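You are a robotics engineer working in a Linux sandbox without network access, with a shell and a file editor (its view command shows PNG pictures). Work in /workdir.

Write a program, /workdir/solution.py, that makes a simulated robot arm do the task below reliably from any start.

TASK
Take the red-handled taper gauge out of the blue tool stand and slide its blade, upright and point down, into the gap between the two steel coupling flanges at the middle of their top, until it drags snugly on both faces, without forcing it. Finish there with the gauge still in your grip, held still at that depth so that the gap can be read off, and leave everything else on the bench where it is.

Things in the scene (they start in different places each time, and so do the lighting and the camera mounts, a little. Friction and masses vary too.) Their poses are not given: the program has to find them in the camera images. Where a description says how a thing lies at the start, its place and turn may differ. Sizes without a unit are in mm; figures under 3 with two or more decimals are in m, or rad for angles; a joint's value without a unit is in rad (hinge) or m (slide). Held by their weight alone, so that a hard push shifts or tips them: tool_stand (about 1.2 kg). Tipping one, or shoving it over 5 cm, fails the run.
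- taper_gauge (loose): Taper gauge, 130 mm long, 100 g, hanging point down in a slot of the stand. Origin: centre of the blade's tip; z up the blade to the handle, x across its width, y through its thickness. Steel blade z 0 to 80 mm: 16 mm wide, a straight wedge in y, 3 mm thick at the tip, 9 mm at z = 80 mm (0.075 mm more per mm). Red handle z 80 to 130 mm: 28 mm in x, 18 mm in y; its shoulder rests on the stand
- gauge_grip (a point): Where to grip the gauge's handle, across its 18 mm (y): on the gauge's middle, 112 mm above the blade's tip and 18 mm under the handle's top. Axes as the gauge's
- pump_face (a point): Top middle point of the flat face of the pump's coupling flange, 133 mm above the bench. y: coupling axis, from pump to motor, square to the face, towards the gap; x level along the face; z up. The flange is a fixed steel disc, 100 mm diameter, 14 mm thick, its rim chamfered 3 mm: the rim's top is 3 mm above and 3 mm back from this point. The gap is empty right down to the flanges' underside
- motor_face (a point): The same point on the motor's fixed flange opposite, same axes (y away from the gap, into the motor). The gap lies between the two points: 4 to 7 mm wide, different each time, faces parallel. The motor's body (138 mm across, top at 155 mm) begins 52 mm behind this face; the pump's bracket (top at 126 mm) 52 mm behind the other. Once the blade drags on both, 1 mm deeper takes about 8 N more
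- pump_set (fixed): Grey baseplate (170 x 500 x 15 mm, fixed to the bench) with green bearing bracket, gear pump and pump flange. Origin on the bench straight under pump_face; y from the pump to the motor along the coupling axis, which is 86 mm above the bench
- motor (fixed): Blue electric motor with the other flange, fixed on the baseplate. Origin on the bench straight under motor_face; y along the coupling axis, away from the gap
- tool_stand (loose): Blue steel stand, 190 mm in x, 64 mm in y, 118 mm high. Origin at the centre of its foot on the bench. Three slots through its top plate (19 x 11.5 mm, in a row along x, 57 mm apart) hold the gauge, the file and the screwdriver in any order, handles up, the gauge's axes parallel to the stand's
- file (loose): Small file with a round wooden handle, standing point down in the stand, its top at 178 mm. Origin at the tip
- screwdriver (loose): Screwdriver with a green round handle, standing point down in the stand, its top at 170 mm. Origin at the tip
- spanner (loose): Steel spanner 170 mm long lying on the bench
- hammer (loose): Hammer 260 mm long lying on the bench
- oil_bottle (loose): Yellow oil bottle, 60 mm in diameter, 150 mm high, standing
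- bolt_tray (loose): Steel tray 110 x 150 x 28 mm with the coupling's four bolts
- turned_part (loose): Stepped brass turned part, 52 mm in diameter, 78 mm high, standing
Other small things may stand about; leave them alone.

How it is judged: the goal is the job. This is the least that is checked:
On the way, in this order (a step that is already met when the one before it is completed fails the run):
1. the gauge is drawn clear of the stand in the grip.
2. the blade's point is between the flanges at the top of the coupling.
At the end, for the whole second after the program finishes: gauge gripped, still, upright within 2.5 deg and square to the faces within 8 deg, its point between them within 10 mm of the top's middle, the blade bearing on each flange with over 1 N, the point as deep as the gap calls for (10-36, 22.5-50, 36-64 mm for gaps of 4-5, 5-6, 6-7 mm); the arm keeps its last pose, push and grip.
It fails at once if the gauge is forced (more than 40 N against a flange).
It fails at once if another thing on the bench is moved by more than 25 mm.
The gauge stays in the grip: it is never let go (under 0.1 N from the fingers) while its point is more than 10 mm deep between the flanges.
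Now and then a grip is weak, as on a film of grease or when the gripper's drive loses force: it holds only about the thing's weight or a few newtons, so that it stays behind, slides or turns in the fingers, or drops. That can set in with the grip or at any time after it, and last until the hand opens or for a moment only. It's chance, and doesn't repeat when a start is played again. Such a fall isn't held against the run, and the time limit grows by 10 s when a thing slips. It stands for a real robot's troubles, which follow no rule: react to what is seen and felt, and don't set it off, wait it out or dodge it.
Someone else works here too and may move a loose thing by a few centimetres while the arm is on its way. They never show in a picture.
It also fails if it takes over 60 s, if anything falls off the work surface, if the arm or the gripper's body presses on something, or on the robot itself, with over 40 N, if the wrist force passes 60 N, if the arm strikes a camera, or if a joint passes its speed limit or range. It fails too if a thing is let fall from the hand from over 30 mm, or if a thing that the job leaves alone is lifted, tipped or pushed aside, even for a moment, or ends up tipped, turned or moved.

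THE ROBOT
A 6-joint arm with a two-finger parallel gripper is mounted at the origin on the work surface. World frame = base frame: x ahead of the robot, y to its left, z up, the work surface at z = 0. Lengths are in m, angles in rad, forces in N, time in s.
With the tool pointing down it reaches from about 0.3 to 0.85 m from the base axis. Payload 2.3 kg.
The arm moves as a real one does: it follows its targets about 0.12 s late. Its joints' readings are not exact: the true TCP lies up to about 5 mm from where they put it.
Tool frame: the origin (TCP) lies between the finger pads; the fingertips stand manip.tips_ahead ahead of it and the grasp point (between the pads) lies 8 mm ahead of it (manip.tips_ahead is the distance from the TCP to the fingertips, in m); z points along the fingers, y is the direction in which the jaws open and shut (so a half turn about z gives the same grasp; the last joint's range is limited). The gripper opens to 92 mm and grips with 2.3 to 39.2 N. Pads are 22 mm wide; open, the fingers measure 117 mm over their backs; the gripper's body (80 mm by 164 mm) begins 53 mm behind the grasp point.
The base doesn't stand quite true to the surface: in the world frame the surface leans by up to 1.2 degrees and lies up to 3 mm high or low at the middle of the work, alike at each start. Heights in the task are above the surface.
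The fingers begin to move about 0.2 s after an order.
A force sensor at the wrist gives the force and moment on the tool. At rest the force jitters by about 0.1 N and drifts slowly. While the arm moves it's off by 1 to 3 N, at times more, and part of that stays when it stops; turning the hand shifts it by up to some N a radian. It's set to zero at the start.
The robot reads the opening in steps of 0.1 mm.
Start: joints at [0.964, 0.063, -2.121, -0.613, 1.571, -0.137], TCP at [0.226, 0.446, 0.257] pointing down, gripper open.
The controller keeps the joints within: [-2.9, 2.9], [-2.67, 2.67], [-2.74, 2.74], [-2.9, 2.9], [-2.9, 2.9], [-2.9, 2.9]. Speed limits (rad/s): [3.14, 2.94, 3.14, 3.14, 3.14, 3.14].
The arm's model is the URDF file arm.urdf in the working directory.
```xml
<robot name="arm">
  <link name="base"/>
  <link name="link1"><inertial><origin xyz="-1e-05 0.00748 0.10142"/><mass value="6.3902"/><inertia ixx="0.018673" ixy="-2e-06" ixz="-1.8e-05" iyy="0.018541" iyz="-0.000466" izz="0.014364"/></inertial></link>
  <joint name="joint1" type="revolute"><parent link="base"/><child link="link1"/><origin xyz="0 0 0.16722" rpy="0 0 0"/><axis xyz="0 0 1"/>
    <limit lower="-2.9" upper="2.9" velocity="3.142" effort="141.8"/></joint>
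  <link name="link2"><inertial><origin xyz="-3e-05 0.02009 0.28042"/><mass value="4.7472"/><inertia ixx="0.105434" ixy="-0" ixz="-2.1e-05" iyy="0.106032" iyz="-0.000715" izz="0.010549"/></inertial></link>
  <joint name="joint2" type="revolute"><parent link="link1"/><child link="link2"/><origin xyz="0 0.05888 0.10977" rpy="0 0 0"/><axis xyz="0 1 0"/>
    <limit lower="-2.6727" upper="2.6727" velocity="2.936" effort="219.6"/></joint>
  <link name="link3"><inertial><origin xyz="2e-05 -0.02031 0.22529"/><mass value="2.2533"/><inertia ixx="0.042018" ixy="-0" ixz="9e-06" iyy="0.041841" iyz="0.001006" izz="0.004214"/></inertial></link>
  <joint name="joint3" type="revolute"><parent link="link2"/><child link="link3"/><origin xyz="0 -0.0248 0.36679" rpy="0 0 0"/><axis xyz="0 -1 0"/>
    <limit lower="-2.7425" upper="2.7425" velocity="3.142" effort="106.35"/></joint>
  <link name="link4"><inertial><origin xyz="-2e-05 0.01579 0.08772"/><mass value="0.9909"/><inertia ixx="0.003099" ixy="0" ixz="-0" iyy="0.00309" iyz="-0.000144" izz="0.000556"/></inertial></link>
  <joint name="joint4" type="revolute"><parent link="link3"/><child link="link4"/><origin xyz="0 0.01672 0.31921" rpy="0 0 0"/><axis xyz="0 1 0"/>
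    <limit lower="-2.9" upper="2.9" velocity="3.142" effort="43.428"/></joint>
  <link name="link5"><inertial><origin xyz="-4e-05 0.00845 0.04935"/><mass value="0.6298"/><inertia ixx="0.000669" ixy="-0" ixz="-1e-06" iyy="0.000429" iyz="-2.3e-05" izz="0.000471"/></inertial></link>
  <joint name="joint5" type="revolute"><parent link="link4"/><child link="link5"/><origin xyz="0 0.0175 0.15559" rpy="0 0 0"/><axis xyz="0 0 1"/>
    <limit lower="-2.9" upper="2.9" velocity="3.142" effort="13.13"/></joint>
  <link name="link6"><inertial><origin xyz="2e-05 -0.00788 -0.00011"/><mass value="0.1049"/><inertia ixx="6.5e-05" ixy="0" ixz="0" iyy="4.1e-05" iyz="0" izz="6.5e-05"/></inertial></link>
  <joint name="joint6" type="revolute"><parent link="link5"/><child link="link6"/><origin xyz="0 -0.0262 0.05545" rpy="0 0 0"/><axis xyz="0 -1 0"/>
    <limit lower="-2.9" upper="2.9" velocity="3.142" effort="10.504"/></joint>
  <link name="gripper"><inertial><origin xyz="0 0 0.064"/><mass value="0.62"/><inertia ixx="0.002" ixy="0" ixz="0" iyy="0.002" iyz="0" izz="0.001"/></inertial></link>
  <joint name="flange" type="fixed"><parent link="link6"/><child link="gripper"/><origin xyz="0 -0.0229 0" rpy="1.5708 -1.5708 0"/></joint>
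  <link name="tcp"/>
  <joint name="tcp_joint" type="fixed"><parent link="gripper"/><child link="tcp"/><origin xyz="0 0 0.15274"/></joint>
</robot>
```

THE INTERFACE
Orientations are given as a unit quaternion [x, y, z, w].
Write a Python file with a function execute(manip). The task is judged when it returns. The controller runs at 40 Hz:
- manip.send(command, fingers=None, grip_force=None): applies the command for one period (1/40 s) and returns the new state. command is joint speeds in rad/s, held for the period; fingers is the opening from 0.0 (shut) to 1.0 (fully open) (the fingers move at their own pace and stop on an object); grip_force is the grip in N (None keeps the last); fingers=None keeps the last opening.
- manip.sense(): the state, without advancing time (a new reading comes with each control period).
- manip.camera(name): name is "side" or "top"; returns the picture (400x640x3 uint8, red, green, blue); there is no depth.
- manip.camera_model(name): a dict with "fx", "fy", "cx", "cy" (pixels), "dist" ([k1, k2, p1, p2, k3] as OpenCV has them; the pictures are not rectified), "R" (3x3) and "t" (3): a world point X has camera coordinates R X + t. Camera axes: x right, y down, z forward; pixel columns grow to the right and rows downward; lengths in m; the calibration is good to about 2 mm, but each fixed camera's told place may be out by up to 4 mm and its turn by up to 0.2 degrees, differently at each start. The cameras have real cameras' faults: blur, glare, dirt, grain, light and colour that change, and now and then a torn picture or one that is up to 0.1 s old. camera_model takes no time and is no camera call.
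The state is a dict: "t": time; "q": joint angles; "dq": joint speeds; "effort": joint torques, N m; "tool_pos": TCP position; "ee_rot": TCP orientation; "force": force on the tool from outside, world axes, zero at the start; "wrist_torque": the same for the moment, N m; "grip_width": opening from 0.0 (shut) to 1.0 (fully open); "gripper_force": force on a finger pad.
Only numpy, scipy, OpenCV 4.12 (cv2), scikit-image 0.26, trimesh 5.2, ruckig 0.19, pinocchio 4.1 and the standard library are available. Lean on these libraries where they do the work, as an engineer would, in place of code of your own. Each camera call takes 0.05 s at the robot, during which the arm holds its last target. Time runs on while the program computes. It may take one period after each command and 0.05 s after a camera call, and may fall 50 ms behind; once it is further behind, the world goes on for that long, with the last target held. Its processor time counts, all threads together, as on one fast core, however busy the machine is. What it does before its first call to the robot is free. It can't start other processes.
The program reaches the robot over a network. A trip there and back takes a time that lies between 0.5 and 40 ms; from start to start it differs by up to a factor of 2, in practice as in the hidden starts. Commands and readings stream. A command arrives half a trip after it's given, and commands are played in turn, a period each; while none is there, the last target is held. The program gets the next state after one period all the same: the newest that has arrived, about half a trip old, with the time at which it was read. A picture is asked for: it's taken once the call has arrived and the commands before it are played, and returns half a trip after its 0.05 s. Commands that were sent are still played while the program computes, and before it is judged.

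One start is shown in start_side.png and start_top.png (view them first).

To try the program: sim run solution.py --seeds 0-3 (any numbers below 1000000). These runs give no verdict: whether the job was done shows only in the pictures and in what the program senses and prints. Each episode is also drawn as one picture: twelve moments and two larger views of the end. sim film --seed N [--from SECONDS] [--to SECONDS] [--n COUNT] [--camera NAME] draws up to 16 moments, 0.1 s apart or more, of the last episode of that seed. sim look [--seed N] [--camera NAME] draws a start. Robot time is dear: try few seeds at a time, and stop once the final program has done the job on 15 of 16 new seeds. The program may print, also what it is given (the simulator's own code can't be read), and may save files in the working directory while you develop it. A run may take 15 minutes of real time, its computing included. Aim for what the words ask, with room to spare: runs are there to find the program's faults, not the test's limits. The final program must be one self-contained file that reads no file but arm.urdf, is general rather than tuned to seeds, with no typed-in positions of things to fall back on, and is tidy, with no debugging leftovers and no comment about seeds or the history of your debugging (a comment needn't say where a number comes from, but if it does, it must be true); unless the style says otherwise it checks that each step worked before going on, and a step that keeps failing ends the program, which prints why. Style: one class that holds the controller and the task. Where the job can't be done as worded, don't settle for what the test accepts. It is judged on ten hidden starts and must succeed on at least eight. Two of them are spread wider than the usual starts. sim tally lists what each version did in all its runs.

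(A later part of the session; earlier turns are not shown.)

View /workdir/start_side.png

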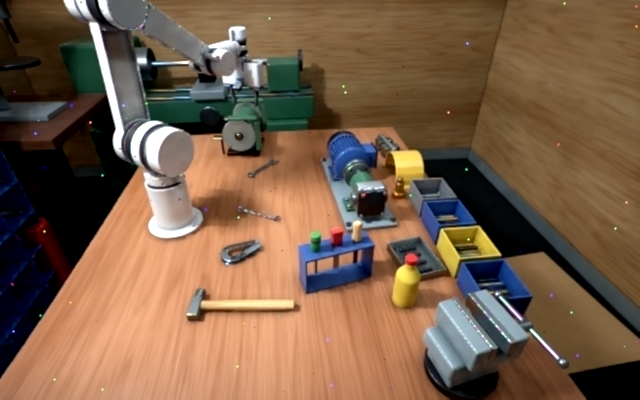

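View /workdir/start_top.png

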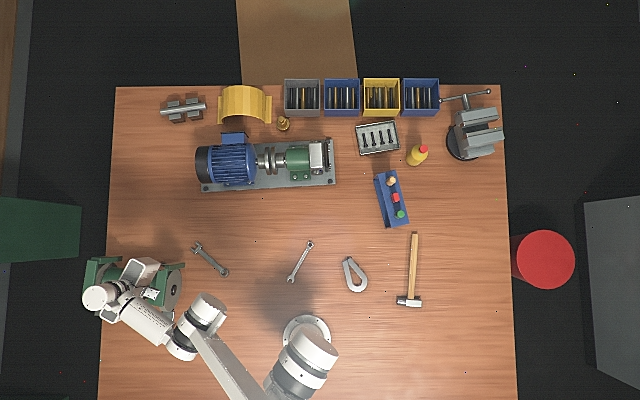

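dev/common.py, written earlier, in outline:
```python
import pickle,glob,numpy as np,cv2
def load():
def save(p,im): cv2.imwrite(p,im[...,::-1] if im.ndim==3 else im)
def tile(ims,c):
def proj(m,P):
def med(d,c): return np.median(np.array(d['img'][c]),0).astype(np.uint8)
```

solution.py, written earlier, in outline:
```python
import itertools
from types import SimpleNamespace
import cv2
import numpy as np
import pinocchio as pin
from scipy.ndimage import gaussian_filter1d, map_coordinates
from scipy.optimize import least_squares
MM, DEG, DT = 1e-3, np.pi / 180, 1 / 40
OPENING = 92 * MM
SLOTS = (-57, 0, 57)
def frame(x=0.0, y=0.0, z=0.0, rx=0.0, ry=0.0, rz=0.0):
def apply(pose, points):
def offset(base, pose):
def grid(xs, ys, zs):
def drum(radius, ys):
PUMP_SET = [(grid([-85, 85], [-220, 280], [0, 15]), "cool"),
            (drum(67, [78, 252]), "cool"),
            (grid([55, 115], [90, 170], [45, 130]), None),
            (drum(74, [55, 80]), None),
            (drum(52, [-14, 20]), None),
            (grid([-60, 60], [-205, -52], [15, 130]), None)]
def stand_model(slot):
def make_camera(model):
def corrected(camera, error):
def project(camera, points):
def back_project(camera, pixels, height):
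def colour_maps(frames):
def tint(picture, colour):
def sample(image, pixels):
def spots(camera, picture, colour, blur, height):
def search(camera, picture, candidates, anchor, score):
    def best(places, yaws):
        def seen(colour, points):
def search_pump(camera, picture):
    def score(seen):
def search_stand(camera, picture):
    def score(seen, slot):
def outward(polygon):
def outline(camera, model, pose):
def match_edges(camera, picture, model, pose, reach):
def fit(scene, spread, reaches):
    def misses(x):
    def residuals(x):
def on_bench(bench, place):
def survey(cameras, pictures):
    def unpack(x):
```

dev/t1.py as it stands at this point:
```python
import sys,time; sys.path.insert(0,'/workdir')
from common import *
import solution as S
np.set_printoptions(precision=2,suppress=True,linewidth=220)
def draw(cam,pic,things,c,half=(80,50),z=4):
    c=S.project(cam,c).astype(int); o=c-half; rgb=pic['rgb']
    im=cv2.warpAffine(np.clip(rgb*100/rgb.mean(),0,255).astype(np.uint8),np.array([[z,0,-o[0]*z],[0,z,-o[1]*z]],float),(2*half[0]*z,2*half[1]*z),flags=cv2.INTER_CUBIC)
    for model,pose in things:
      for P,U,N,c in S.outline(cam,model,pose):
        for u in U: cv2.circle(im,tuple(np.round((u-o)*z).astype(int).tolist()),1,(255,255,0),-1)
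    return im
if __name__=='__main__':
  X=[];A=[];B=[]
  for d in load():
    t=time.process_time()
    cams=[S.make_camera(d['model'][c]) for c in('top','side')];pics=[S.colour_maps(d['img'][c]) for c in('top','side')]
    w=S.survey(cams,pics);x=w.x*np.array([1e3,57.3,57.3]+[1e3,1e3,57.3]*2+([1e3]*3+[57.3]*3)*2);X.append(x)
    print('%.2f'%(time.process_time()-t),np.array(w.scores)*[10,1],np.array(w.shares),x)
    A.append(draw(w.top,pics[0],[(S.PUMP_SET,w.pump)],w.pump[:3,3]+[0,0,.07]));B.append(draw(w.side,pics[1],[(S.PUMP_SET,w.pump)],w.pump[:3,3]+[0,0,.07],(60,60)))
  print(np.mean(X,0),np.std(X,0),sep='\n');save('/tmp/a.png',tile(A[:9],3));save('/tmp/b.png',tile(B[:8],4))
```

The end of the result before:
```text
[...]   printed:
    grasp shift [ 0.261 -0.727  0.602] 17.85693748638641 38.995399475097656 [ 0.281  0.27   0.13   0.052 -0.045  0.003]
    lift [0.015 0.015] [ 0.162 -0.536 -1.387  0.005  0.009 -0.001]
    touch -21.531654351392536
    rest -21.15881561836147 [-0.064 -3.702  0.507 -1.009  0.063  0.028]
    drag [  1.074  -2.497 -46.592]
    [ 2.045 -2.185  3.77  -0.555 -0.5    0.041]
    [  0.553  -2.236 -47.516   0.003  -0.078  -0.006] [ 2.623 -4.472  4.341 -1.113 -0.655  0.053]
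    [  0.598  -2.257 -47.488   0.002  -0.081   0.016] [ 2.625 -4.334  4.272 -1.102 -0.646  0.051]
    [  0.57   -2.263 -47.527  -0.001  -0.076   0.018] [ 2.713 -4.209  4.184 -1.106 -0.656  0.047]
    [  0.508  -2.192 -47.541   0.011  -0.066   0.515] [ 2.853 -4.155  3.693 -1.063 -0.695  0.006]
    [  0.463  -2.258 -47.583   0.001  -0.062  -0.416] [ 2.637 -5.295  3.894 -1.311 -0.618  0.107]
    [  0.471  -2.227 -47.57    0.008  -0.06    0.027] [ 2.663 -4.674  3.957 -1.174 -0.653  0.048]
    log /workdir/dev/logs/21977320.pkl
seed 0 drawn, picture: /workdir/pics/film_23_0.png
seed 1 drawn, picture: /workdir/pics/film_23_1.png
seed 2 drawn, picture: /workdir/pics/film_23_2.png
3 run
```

```bash
cd /workdir/dev; cat > show.py <<'E'
import sys; sys.path.insert(0,'/workdir')
from common import *
import solution as S, pinocchio as pin
arm=pin.buildModelFromUrdf('/workdir/arm.urdf');data=arm.createData();tcp=arm.getFrameId('tcp')
def fk(q): pin.framesForwardKinematics(arm,data,q); return data.oMf[tcp].homogeneous
def series(f,t0,t1,out):
    D=pickle.load(open(f,'rb'));L=[l for l in D['L'] if t0<=l['t']<=t1];face=D['scene'].pump@S.frame(z=.133)
    A=[fk(l['q'])@np.linalg.inv(l['mount']) for l in L];C=[fk(l['qc'])@np.linalg.inv(l['mount']) for l in L]
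    W=np.array([((np.r_[l['force'],l['wrist_torque']]-l['zero']).reshape(2,3)@c[:3,:3]).ravel() for l,c in zip(L,C)])
    a=np.array([S.offset(face,x) for x in A]);c=np.array([S.offset(face,x) for x in C])
    plot(out,[l['t'] for l in L],[('F',W[:,:3]),('T',W[:,3:5]),('Tz',W[:,5])]+[(n,np.c_[a[:,i],c[:,i]]*1e3) for i,n in enumerate('xyz')]+[('rot',a[:,3:]*57.3),('w,gf',[(l['grip_width']*92,l['gripper_force']) for l in L])],H=150)
    last=None
    for l in L:
        if l['tag']!=last: print('%.1f %s'%(l['t'],l['tag']),end='; ');last=l['tag']
    print()
def pics(fs,out,half=(30,45),z=5,cols=6):
    T=[]
    for f in fs:
        D=pickle.load(open(f,'rb'))
        for p in D['PIC'][2:]:
            if p['name']!='side': continue
            c=S.project(D['scene'].side,S.apply(p['pose'],np.array([0,0,.05]))).astype(int);o=c-half
            im=cv2.warpAffine(np.clip(p['rgb']*110/p['rgb'].mean(),0,255).astype(np.uint8),np.array([[z,0,-o[0]*z],[0,z,-o[1]*z]],float),(2*half[0]*z,2*half[1]*z),flags=cv2.INTER_CUBIC)
            for u in S.project(D['scene'].side,S.apply(p['pose'],np.r_[S.grid([-14,14],[-9],[80,130]),S.grid([-8,8],[0],[0])])): cv2.circle(im,tuple(np.round((u-o)*z).astype(int).tolist()),2,(255,255,0),-1)
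            cv2.putText(im,'%.1f'%p['t'],(3,14),0,.5,(255,255,255));T.append(im)
    save(out,tile(T,cols))
E
python -c "
from show import *
fs=sorted(glob.glob('logs/*.pkl'))
series(fs[1],5.5,12,'/tmp/p0.png');series(fs[2],15,42,'/tmp/p1.png');pics(fs,'/tmp/a.png',cols=5)"
```

View /tmp/p0.png

View /tmp/p1.png

View /tmp/a.png

View /workdir/pics/film_23_2.png

```text
5.5 hold<tare; 6.1 run<execute; 8.8 hold<run; 9.2 run<execute; 11.0 hold<run; 11.7 move<run; 
15.0 move<run; 15.8 hold<tare; 16.2 run<execute; 16.9 hold<run; 17.4 move<run; 18.9 hold<tare; 19.4 run<execute; 31.3 hold<run; 33.1 move<run; 33.5 hold<run; 34.2 move<run; 34.6 hold<run; 35.3 move<run; 35.7 hold<run; 36.4 move<run; 36.8 hold<run; 37.5 move<run; 37.9 hold<run; 38.6 move<run; 39.0 hold<run;
```

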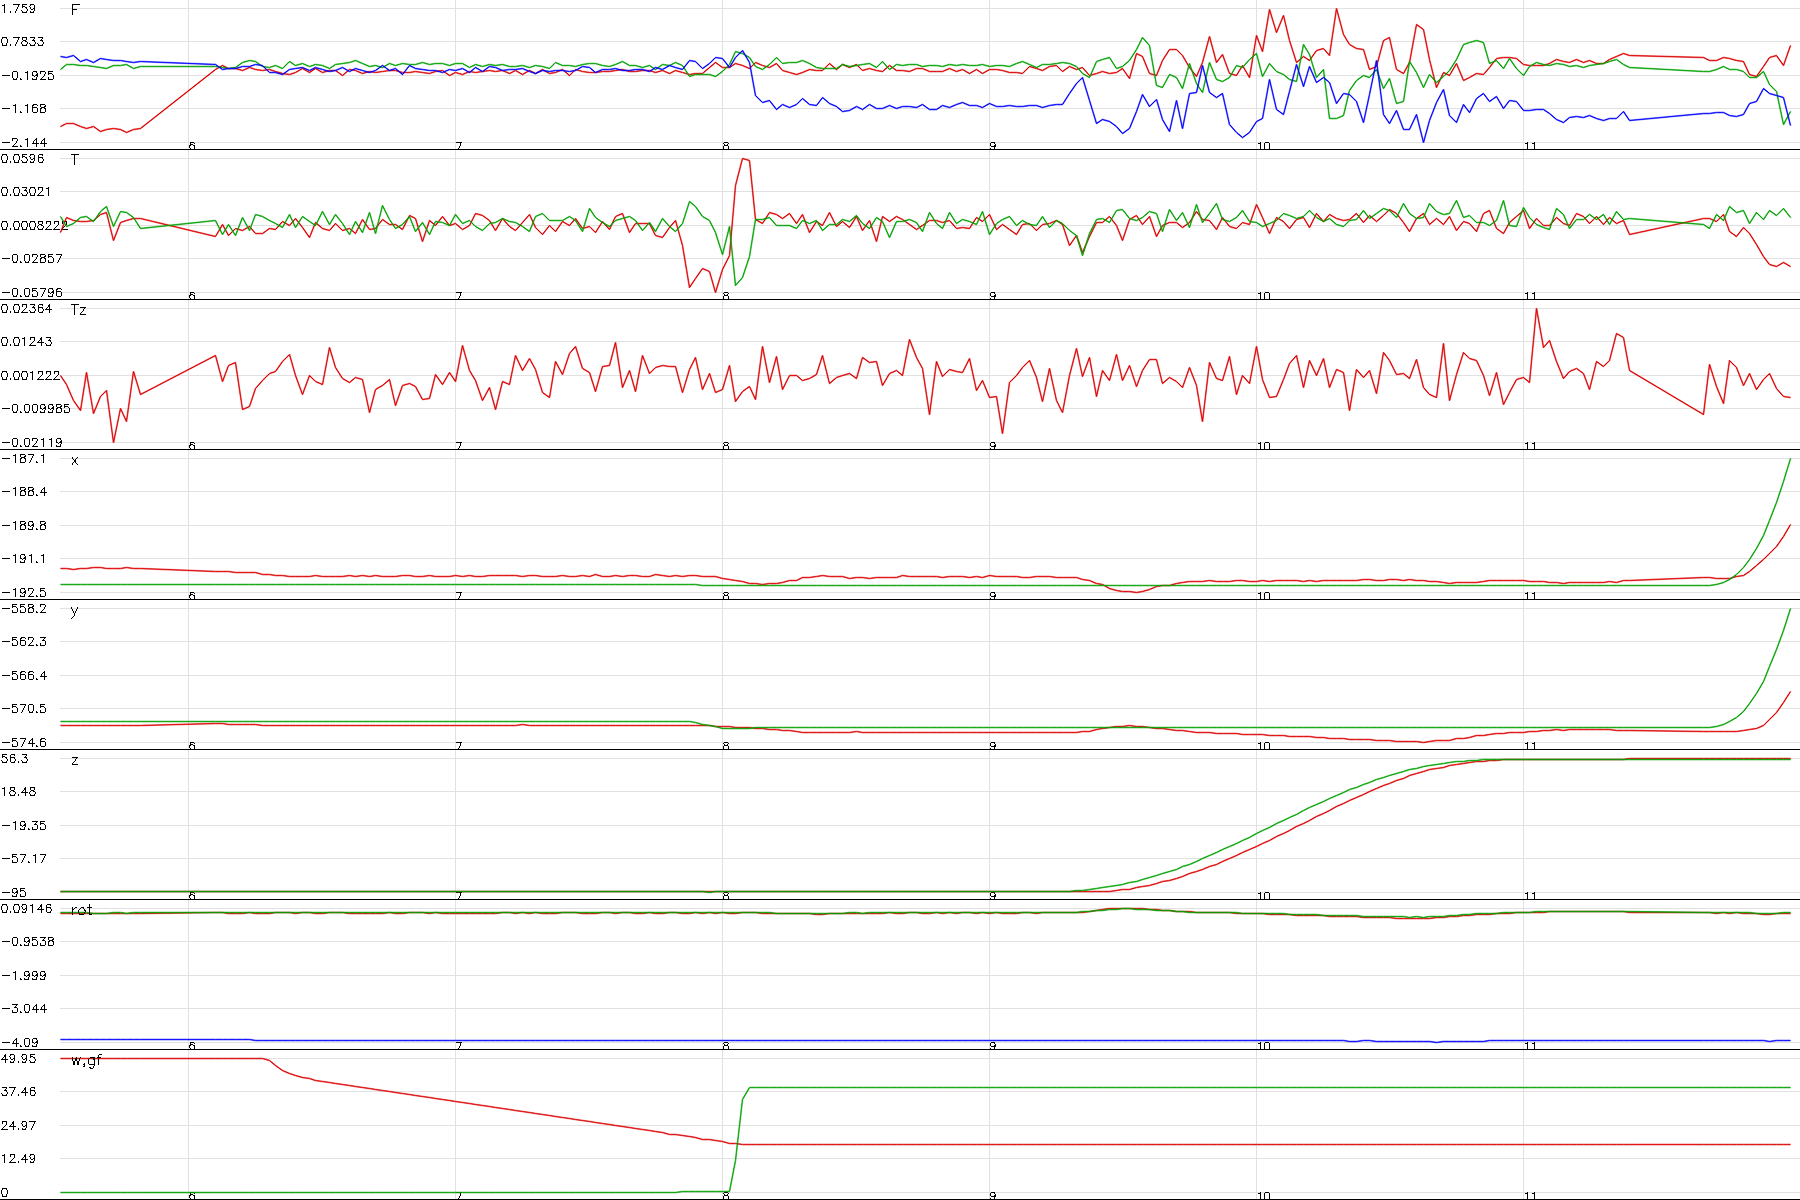

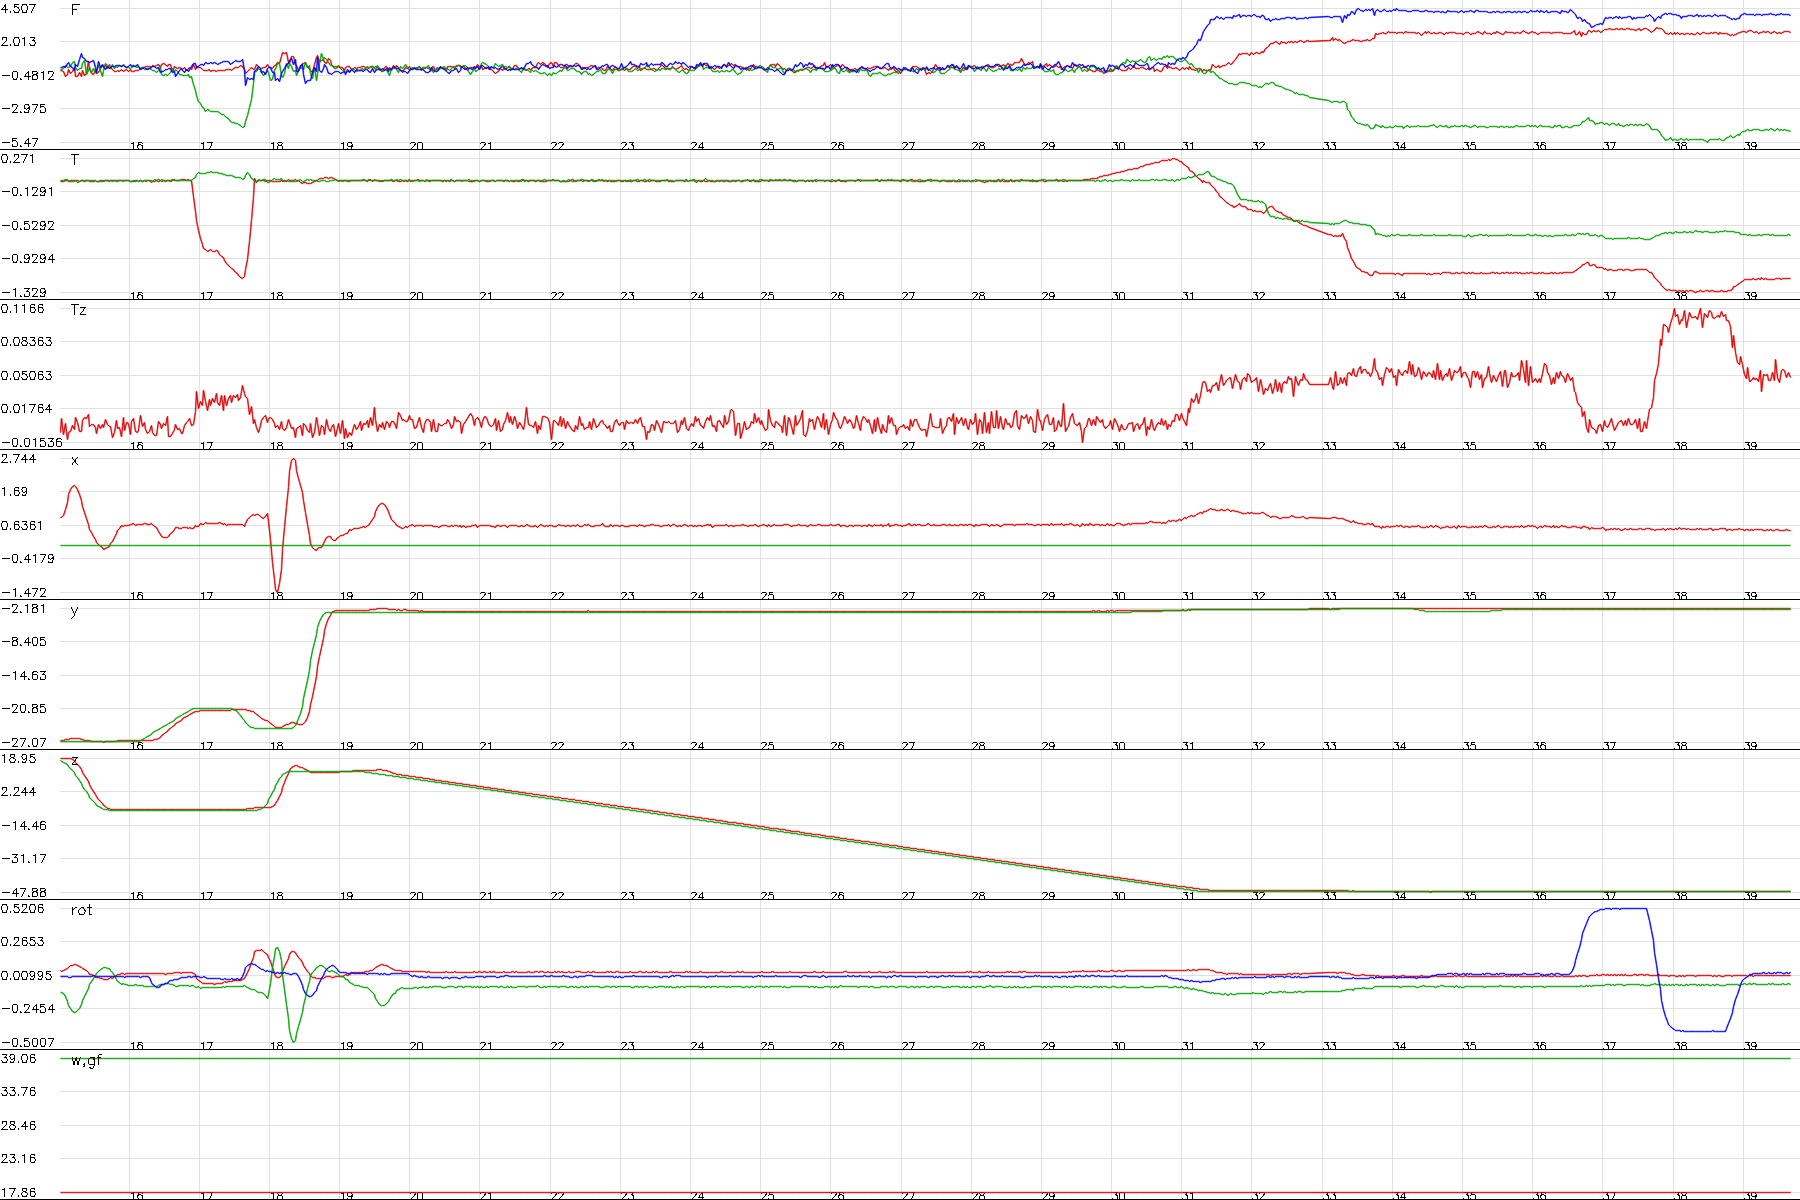

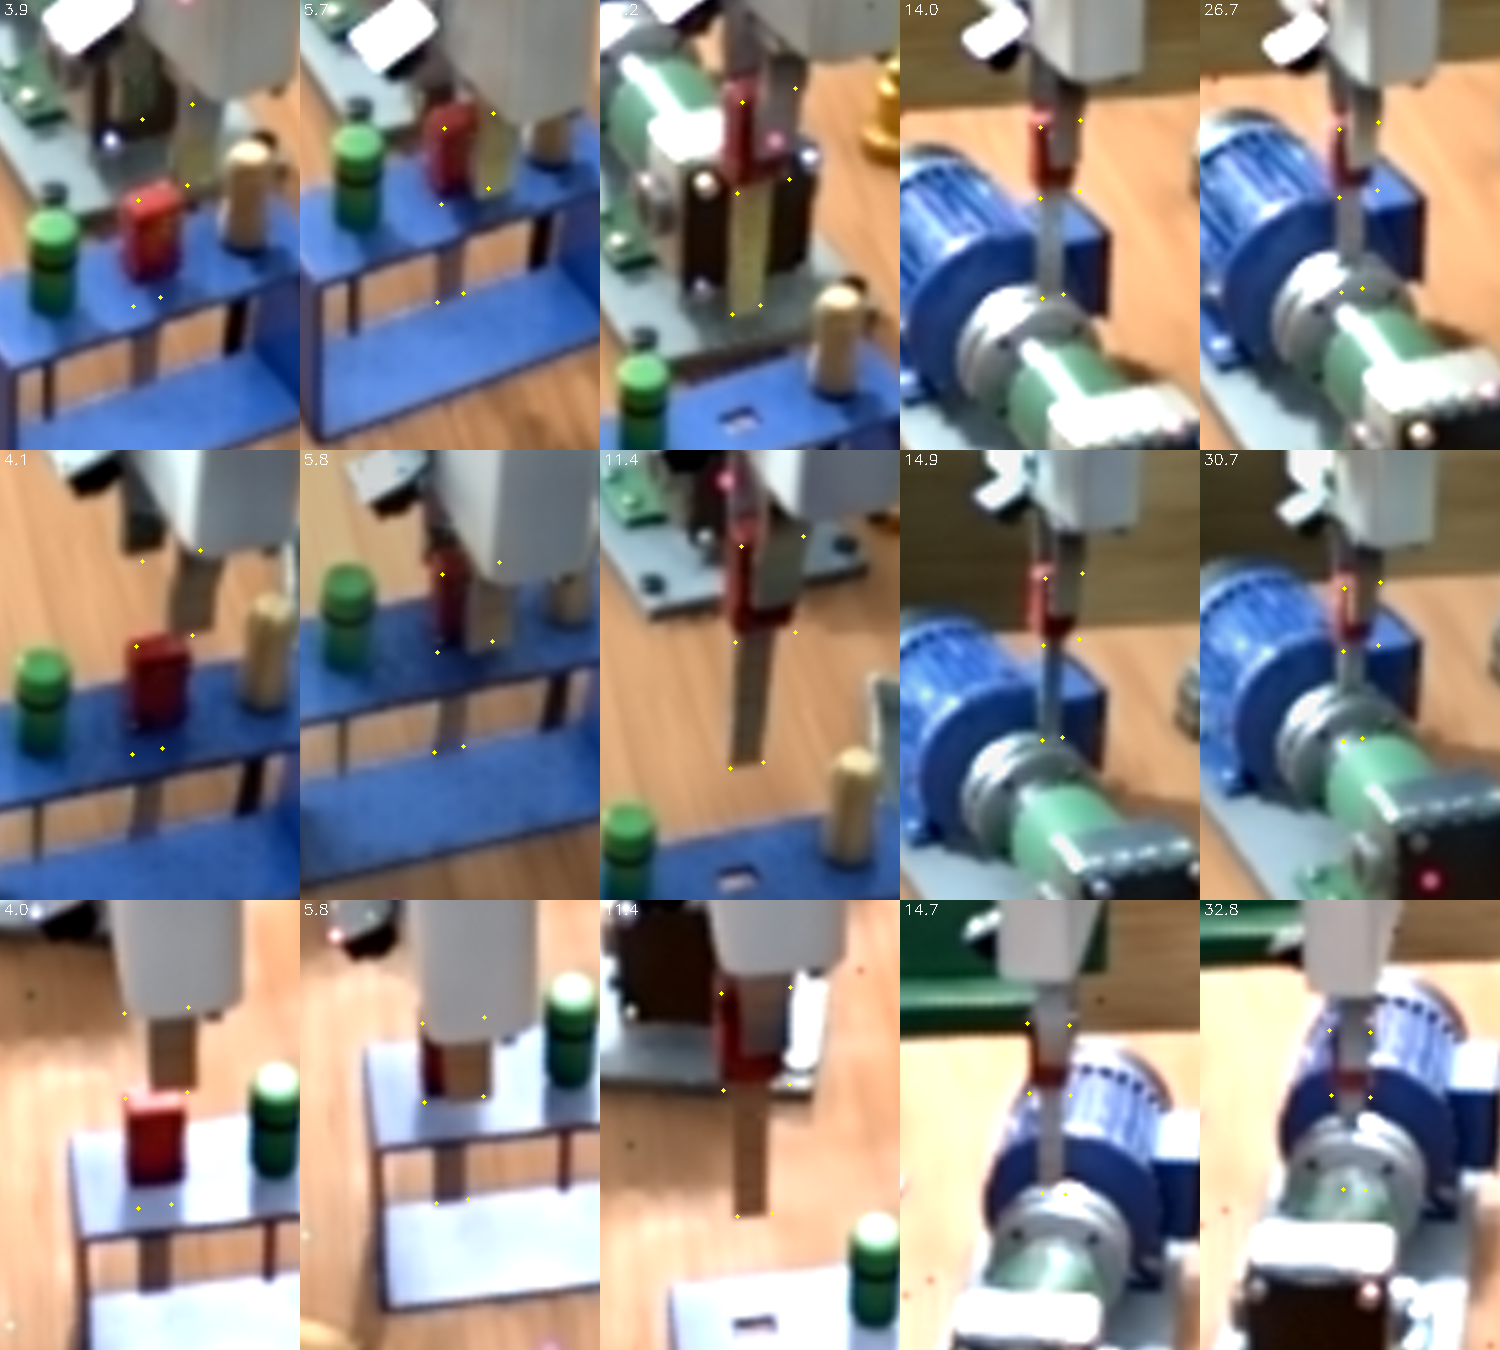

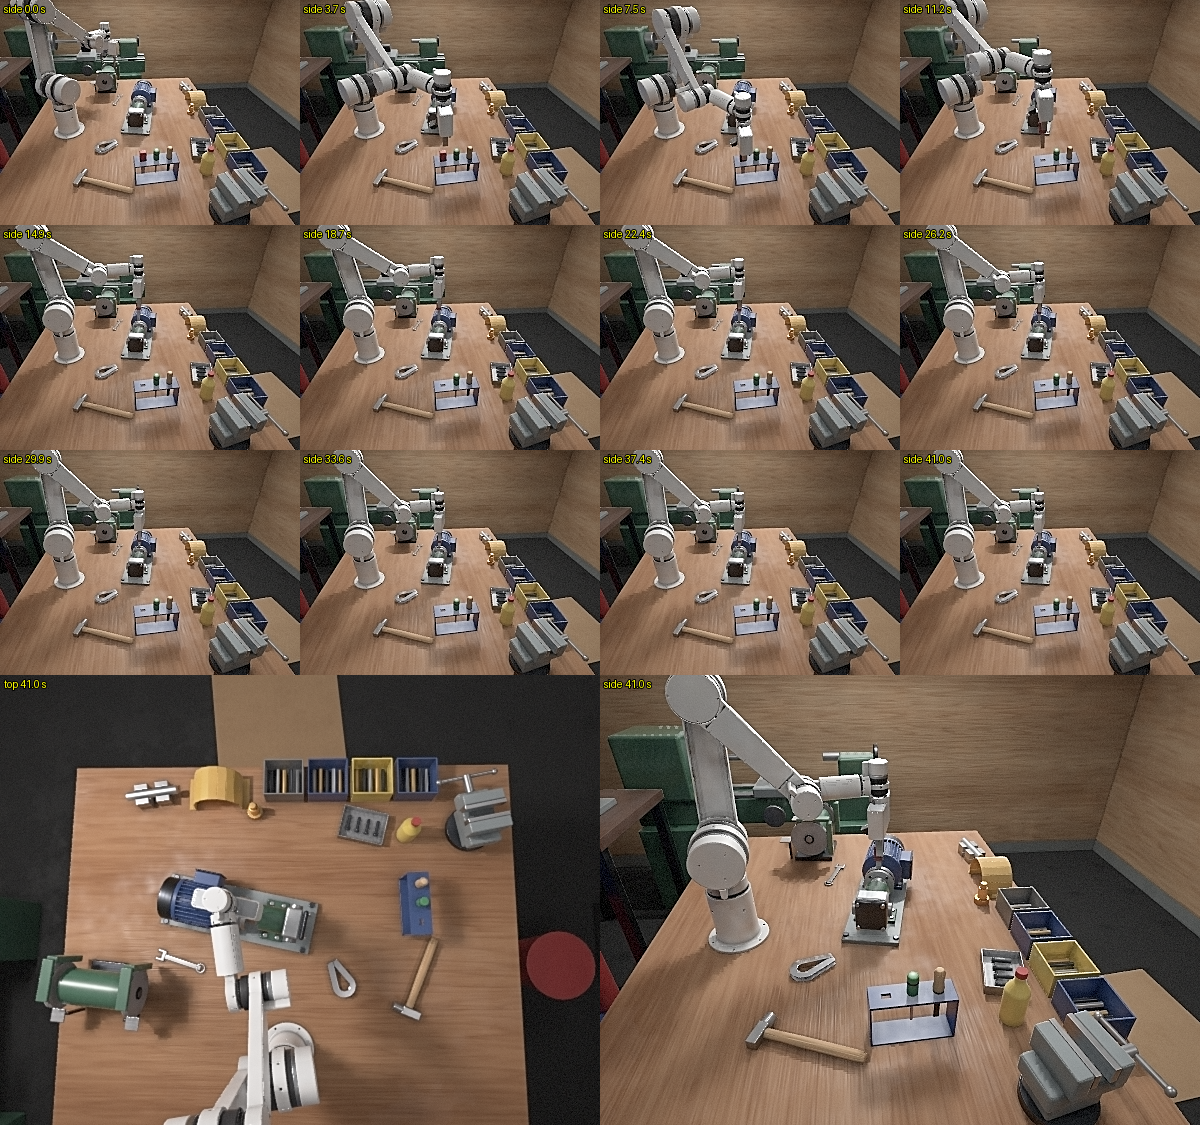

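```bash
cd /workdir/dev; python -c "
from show import *
fs=sorted(glob.glob('logs/*.pkl'))
D=pickle.load(open(fs[2],'rb'));L=[l for l in D['L'] if l['t']>13];g=lambda k:np.array([l[k] for l in L])
e=(g('qc')-g('q'))*1e3;ef=g('effort');ef=ef-np.median(ef,0)
plot('/tmp/p0.png',g('t'),[x for j in (0,1,2) for x in [('err%d mrad'%j,np.clip(e[:,j],-2,2)),('eff',ef[:,j]),('dq',np.clip(g('dq')[:,j],-.02,.02))]]+[('err345',np.clip(e[:,3:],-2,2))],H=125)
for f in fs:
  D=pickle.load(open(f,'rb'));L=D['L'];print(L[0]['q'],L[0]['qc'],L[0]['t'])
  for l,m in zip(L,L[1:]):
    if l['tag'].startswith('hold') and m['tag']!=l['tag']: print('%.1f'%l['t'],np.round((l['qc']-l['q'])*1e3,2))
"
```

View /tmp/p0.png

```text
[ 0.96402313  0.06340656 -2.12151692 -0.61254615  1.57076828 -0.13702554] [ 0.96395292  0.06338991 -2.1215051  -0.61255043  1.57079518 -0.13708167] 0.85
3.9 [-0.16 -1.47  0.91 -0.08  0.01 -0.28]
5.7 [ 0.03 -0.02 -1.14  0.74  0.02 -0.07]
9.0 [-0.08  0.08 -0.57  0.71  0.05 -0.08]
11.2 [-0.03 -0.33 -0.57  0.63 -0.03 -0.06]
14.0 [-0.07  1.07 -1.17  0.47 -0.01 -0.2 ]
15.5 [-0.06 -0.28 -0.89  0.64  0.04 -0.07]
17.2 [ 0.36  0.   -0.84  0.84  1.08 -0.04]
19.1 [-0.47 -0.12 -0.89  0.09  0.04 -0.11]
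26.7 [ 0.03 -0.03 -0.78  1.13 -0.19 -0.03]
28.0 [ 0.55 -0.06 -0.87  0.89 -0.06 -0.08]
29.1 [-0.66 -0.01 -0.74  0.7   0.26 -0.07]
30.2 [ 0.19 -0.02 -0.74  0.64 -0.24 -0.02]
31.3 [ 0.16 -0.03 -0.72  0.37 -0.09 -0.08]
32.4 [-0.05  0.03 -0.72  0.39  0.36 -0.05]
[ 0.96404007  0.06340945 -2.12153999 -0.61251299  1.57079497 -0.13696968] [ 0.96399041  0.0634238  -2.12155256 -0.61258539  1.57080518 -0.13698678] 0.7917
4.1 [ 0.21 -1.82  0.94 -0.06  0.03 -0.05]
5.8 [-0.31  0.   -1.12  0.72  0.02 -0.01]
9.1 [ 0.11  0.02 -0.82  0.65 -0.11  0.06]
11.4 [ 0.05 -0.27 -0.6   0.55  0.03  0.01]
14.9 [-0.08  0.91 -1.19  0.47  0.08 -0.1 ]
16.4 [-0.   -0.19 -0.97  0.62  0.07  0.01]
17.8 [ 0.32  0.12 -0.88  1.1   1.19  0.02]
19.7 [-0.41 -0.11 -0.88  0.62  0.07 -0.01]
30.7 [ 0.    0.06 -0.93  1.11 -0.1   0.06]
32.1 [ 0.43  0.01 -0.7   0.81 -0.03  0.07]
33.2 [-0.44 -0.17 -0.95  0.51 -0.02  0.02]
34.3 [ 0.01 -0.1  -0.83  0.59 -0.01  0.08]
35.4 [-0.02 -0.11 -0.81  0.5  -0.08  0.  ]
36.5 [-0.   -0.04 -0.73  0.5   0.14 -0.  ]
[ 0.9639978   0.06340577 -2.12157579 -0.61256736  1.57076875 -0.1370389 ] [ 0.96403869  0.06342226 -2.12153286 -0.61255383  1.5707668  -0.13695606] 0.85
4.0 [-0.08 -1.09  0.53 -0.3   0.07  0.05]
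5.8 [ 0.22  0.32 -1.16  0.67 -0.11  0.06]
9.1 [ 0.32  0.42 -0.49  0.79 -0.07 -0.04]
11.4 [ 0.35 -0.33 -0.57  0.6  -0.01  0.09]
14.7 [-0.06  1.32 -1.3   0.67 -0.04 -0.06]
16.1 [ 0.1  -0.36 -0.95  0.68  0.08  0.04]
17.4 [ 0.43 -0.07 -0.63  0.5   1.11  0.04]
19.3 [-0.37 -0.   -1.1   0.52  0.02  0.05]
32.8 [ 0.07  0.15 -0.83  1.1   0.36  0.04]
34.2 [ 0.16  0.04 -0.37  0.87  0.43  0.07]
35.3 [-1.05 -0.71 -1.29  0.75  0.48 -0.74]
36.4 [-0.44 -0.39 -0.86  0.77  0.49 -0.11]
37.5 [-0.45 -0.37 -0.86  0.65  0.24 -0.17]
38.6 [-0.46 -0.36 -0.76  0.6   0.38  1.03]
```

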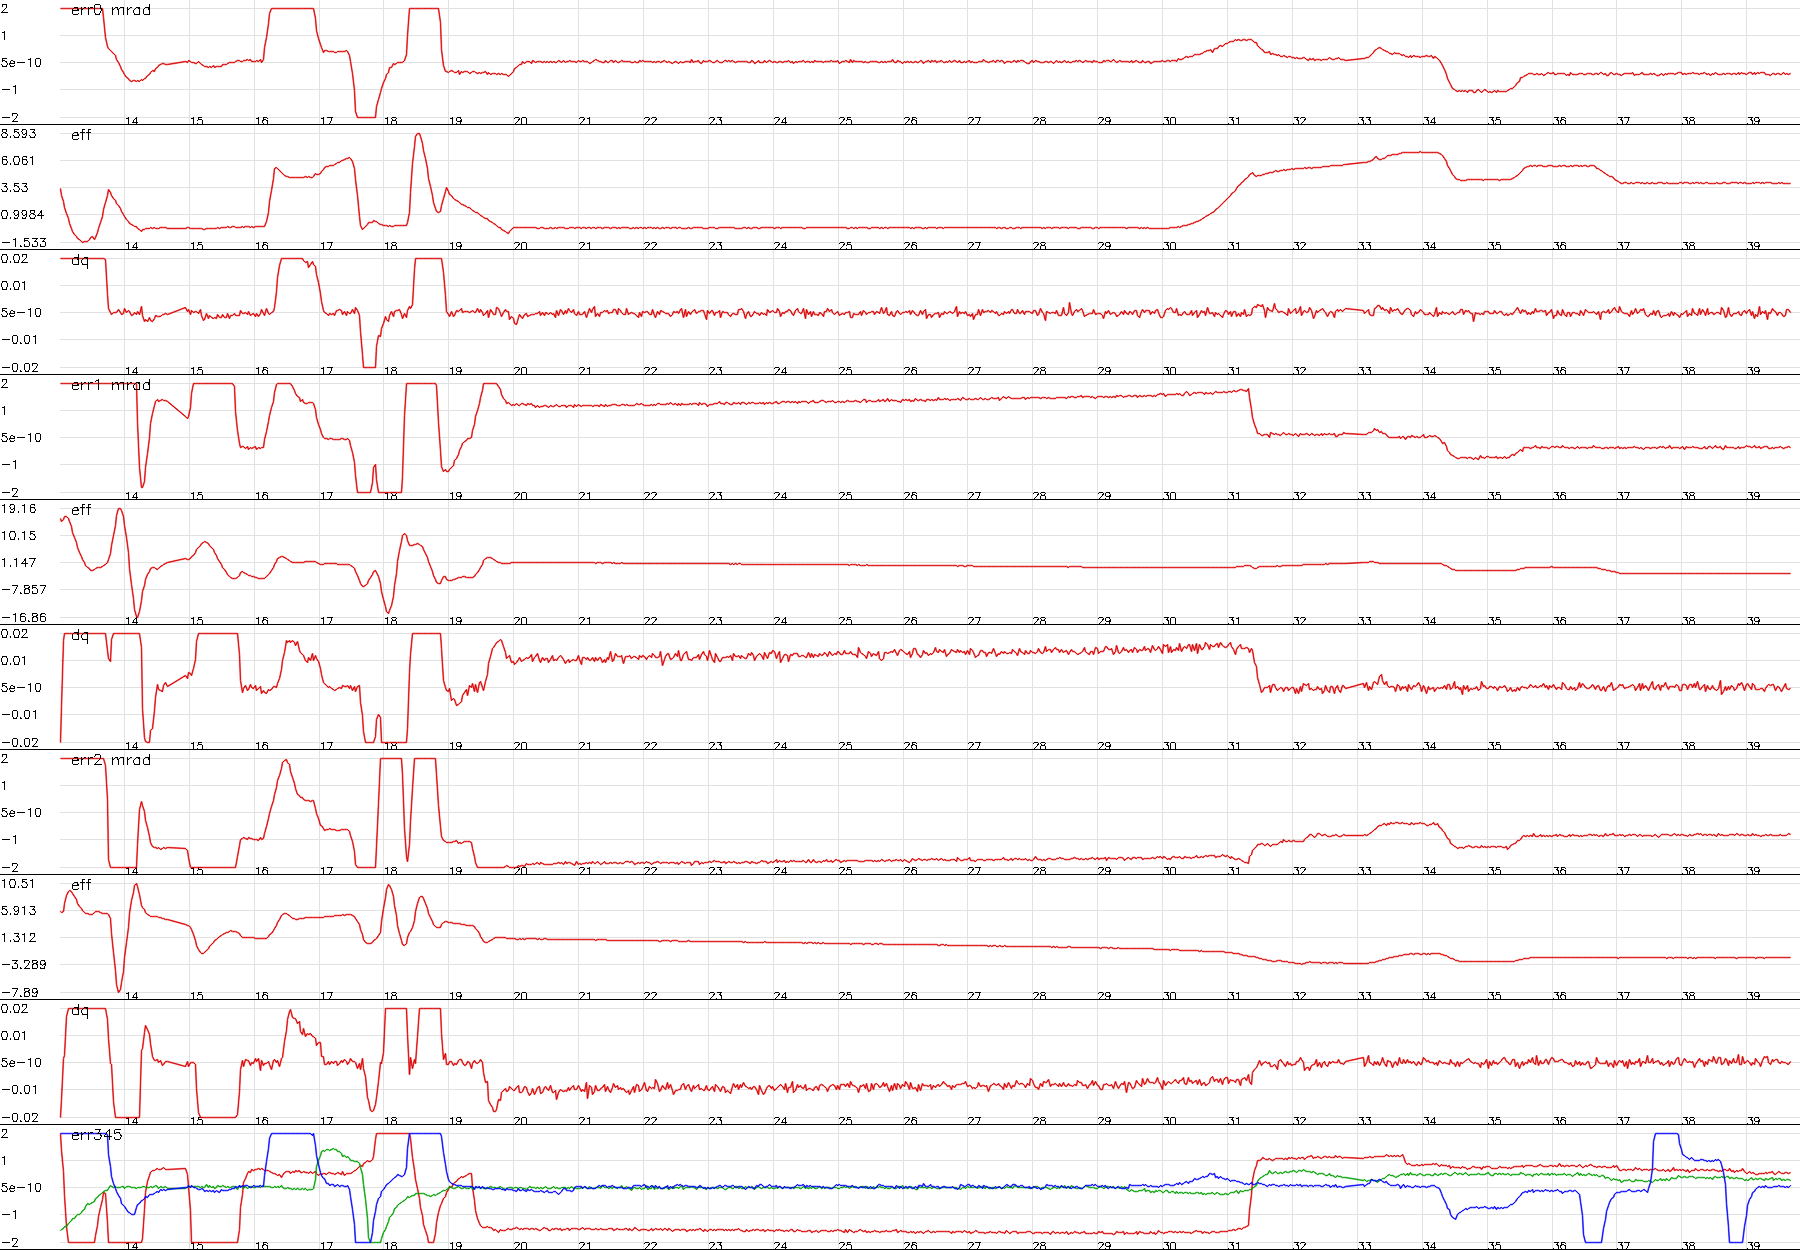

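```bash
cd /workdir/dev; cat > sim1d.py <<'E'
import numpy as np, itertools
def run(P,I,ke,gap,y0,I0,drift,v=6):
    dt=.005;y=y0;integ=I0;hist=[y0]*34;acc=0;d=-5.;cmd=y0;F=0;mx=0;tend=None;Fs=[0]*8
    for k in range(4000):
        t=k*dt
        if k%5==0:
            f=Fs[-6]; f=np.sign(f)*max(abs(f)-.15,0); acc+=I*f*.025; cmd=y0+acc+P*f
        hist.append(cmd); e=hist[-30]-y
        cl=max((gap-3-.075*d)/2,0) if d>0 else 9
        if cl>0: d+=v*dt
        elif tend is None: tend=t
        yy=y+drift*d
        F=-ke*np.sign(yy)*max(abs(yy)-cl,0);Fs.append(F)
        integ+=45*e*dt; u=10*e+integ+F
        y+=np.sign(u)*max(abs(u)-4.6,0)/.8*dt
        mx=max(mx,abs(F))
        if tend and t>tend+1.5: break
    return mx,abs(F)
for P,I in itertools.product((0,.1,.2,.3,.4),(.1,.2,.4,.6)):
    r=np.array([run(P,I,ke,g,y0,I0,dr) for ke in(4,10,16) for g in(4.2,6.8) for y0 in(-.6,.2,1.) for I0 in(-4.6,4.6) for dr in(-.008,.008)])
    print(P,I,r.mean(0).round(2),r.max(0).round(2))
E
python sim1d.py
```

```text
0 0.1 [2.81 0.54] [7.87 1.46]
0 0.2 [2.34 0.37] [7.64 2.27]
0 0.4 [2.05 0.61] [7.44 4.13]
0 0.6 [2.25 0.83] [7.33 7.08]
0.1 0.1 [2.26 0.81] [7.22 1.51]
0.1 0.2 [1.99 0.34] [7.22 0.66]
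0.1 0.4 [1.77 0.25] [7.22 1.22]
0.1 0.6 [1.68 0.35] [7.22 2.15]
0.2 0.1 [2.06 0.86] [7.22 1.78]
0.2 0.2 [1.89 0.48] [7.22 1.18]
0.2 0.4 [1.75 0.35] [7.22 1.02]
0.2 0.6 [1.7  0.44] [7.22 1.79]
0.3 0.1 [96.47 92.26] [6721.17 6571.24]
0.3 0.2 [830.87 829.83] [59655.31 59655.31]
0.3 0.4 [7436.38 7044.5 ] [335967.45 335967.45]
0.3 0.6 [21978.59 18264.07] [878399.95 841298.49]
0.4 0.1 [5356517.32 5355099.15] [2.02426215e+08 2.02426215e+08]
0.4 0.2 [5669056.84 5668843.24] [2.14778835e+08 2.14778835e+08]
0.4 0.4 [9088861.46 2954232.31] [3.36409752e+08 1.14917491e+08]
0.4 0.6 [19736749.64  8530725.48] [7.29314707e+08 3.10192748e+08]
```

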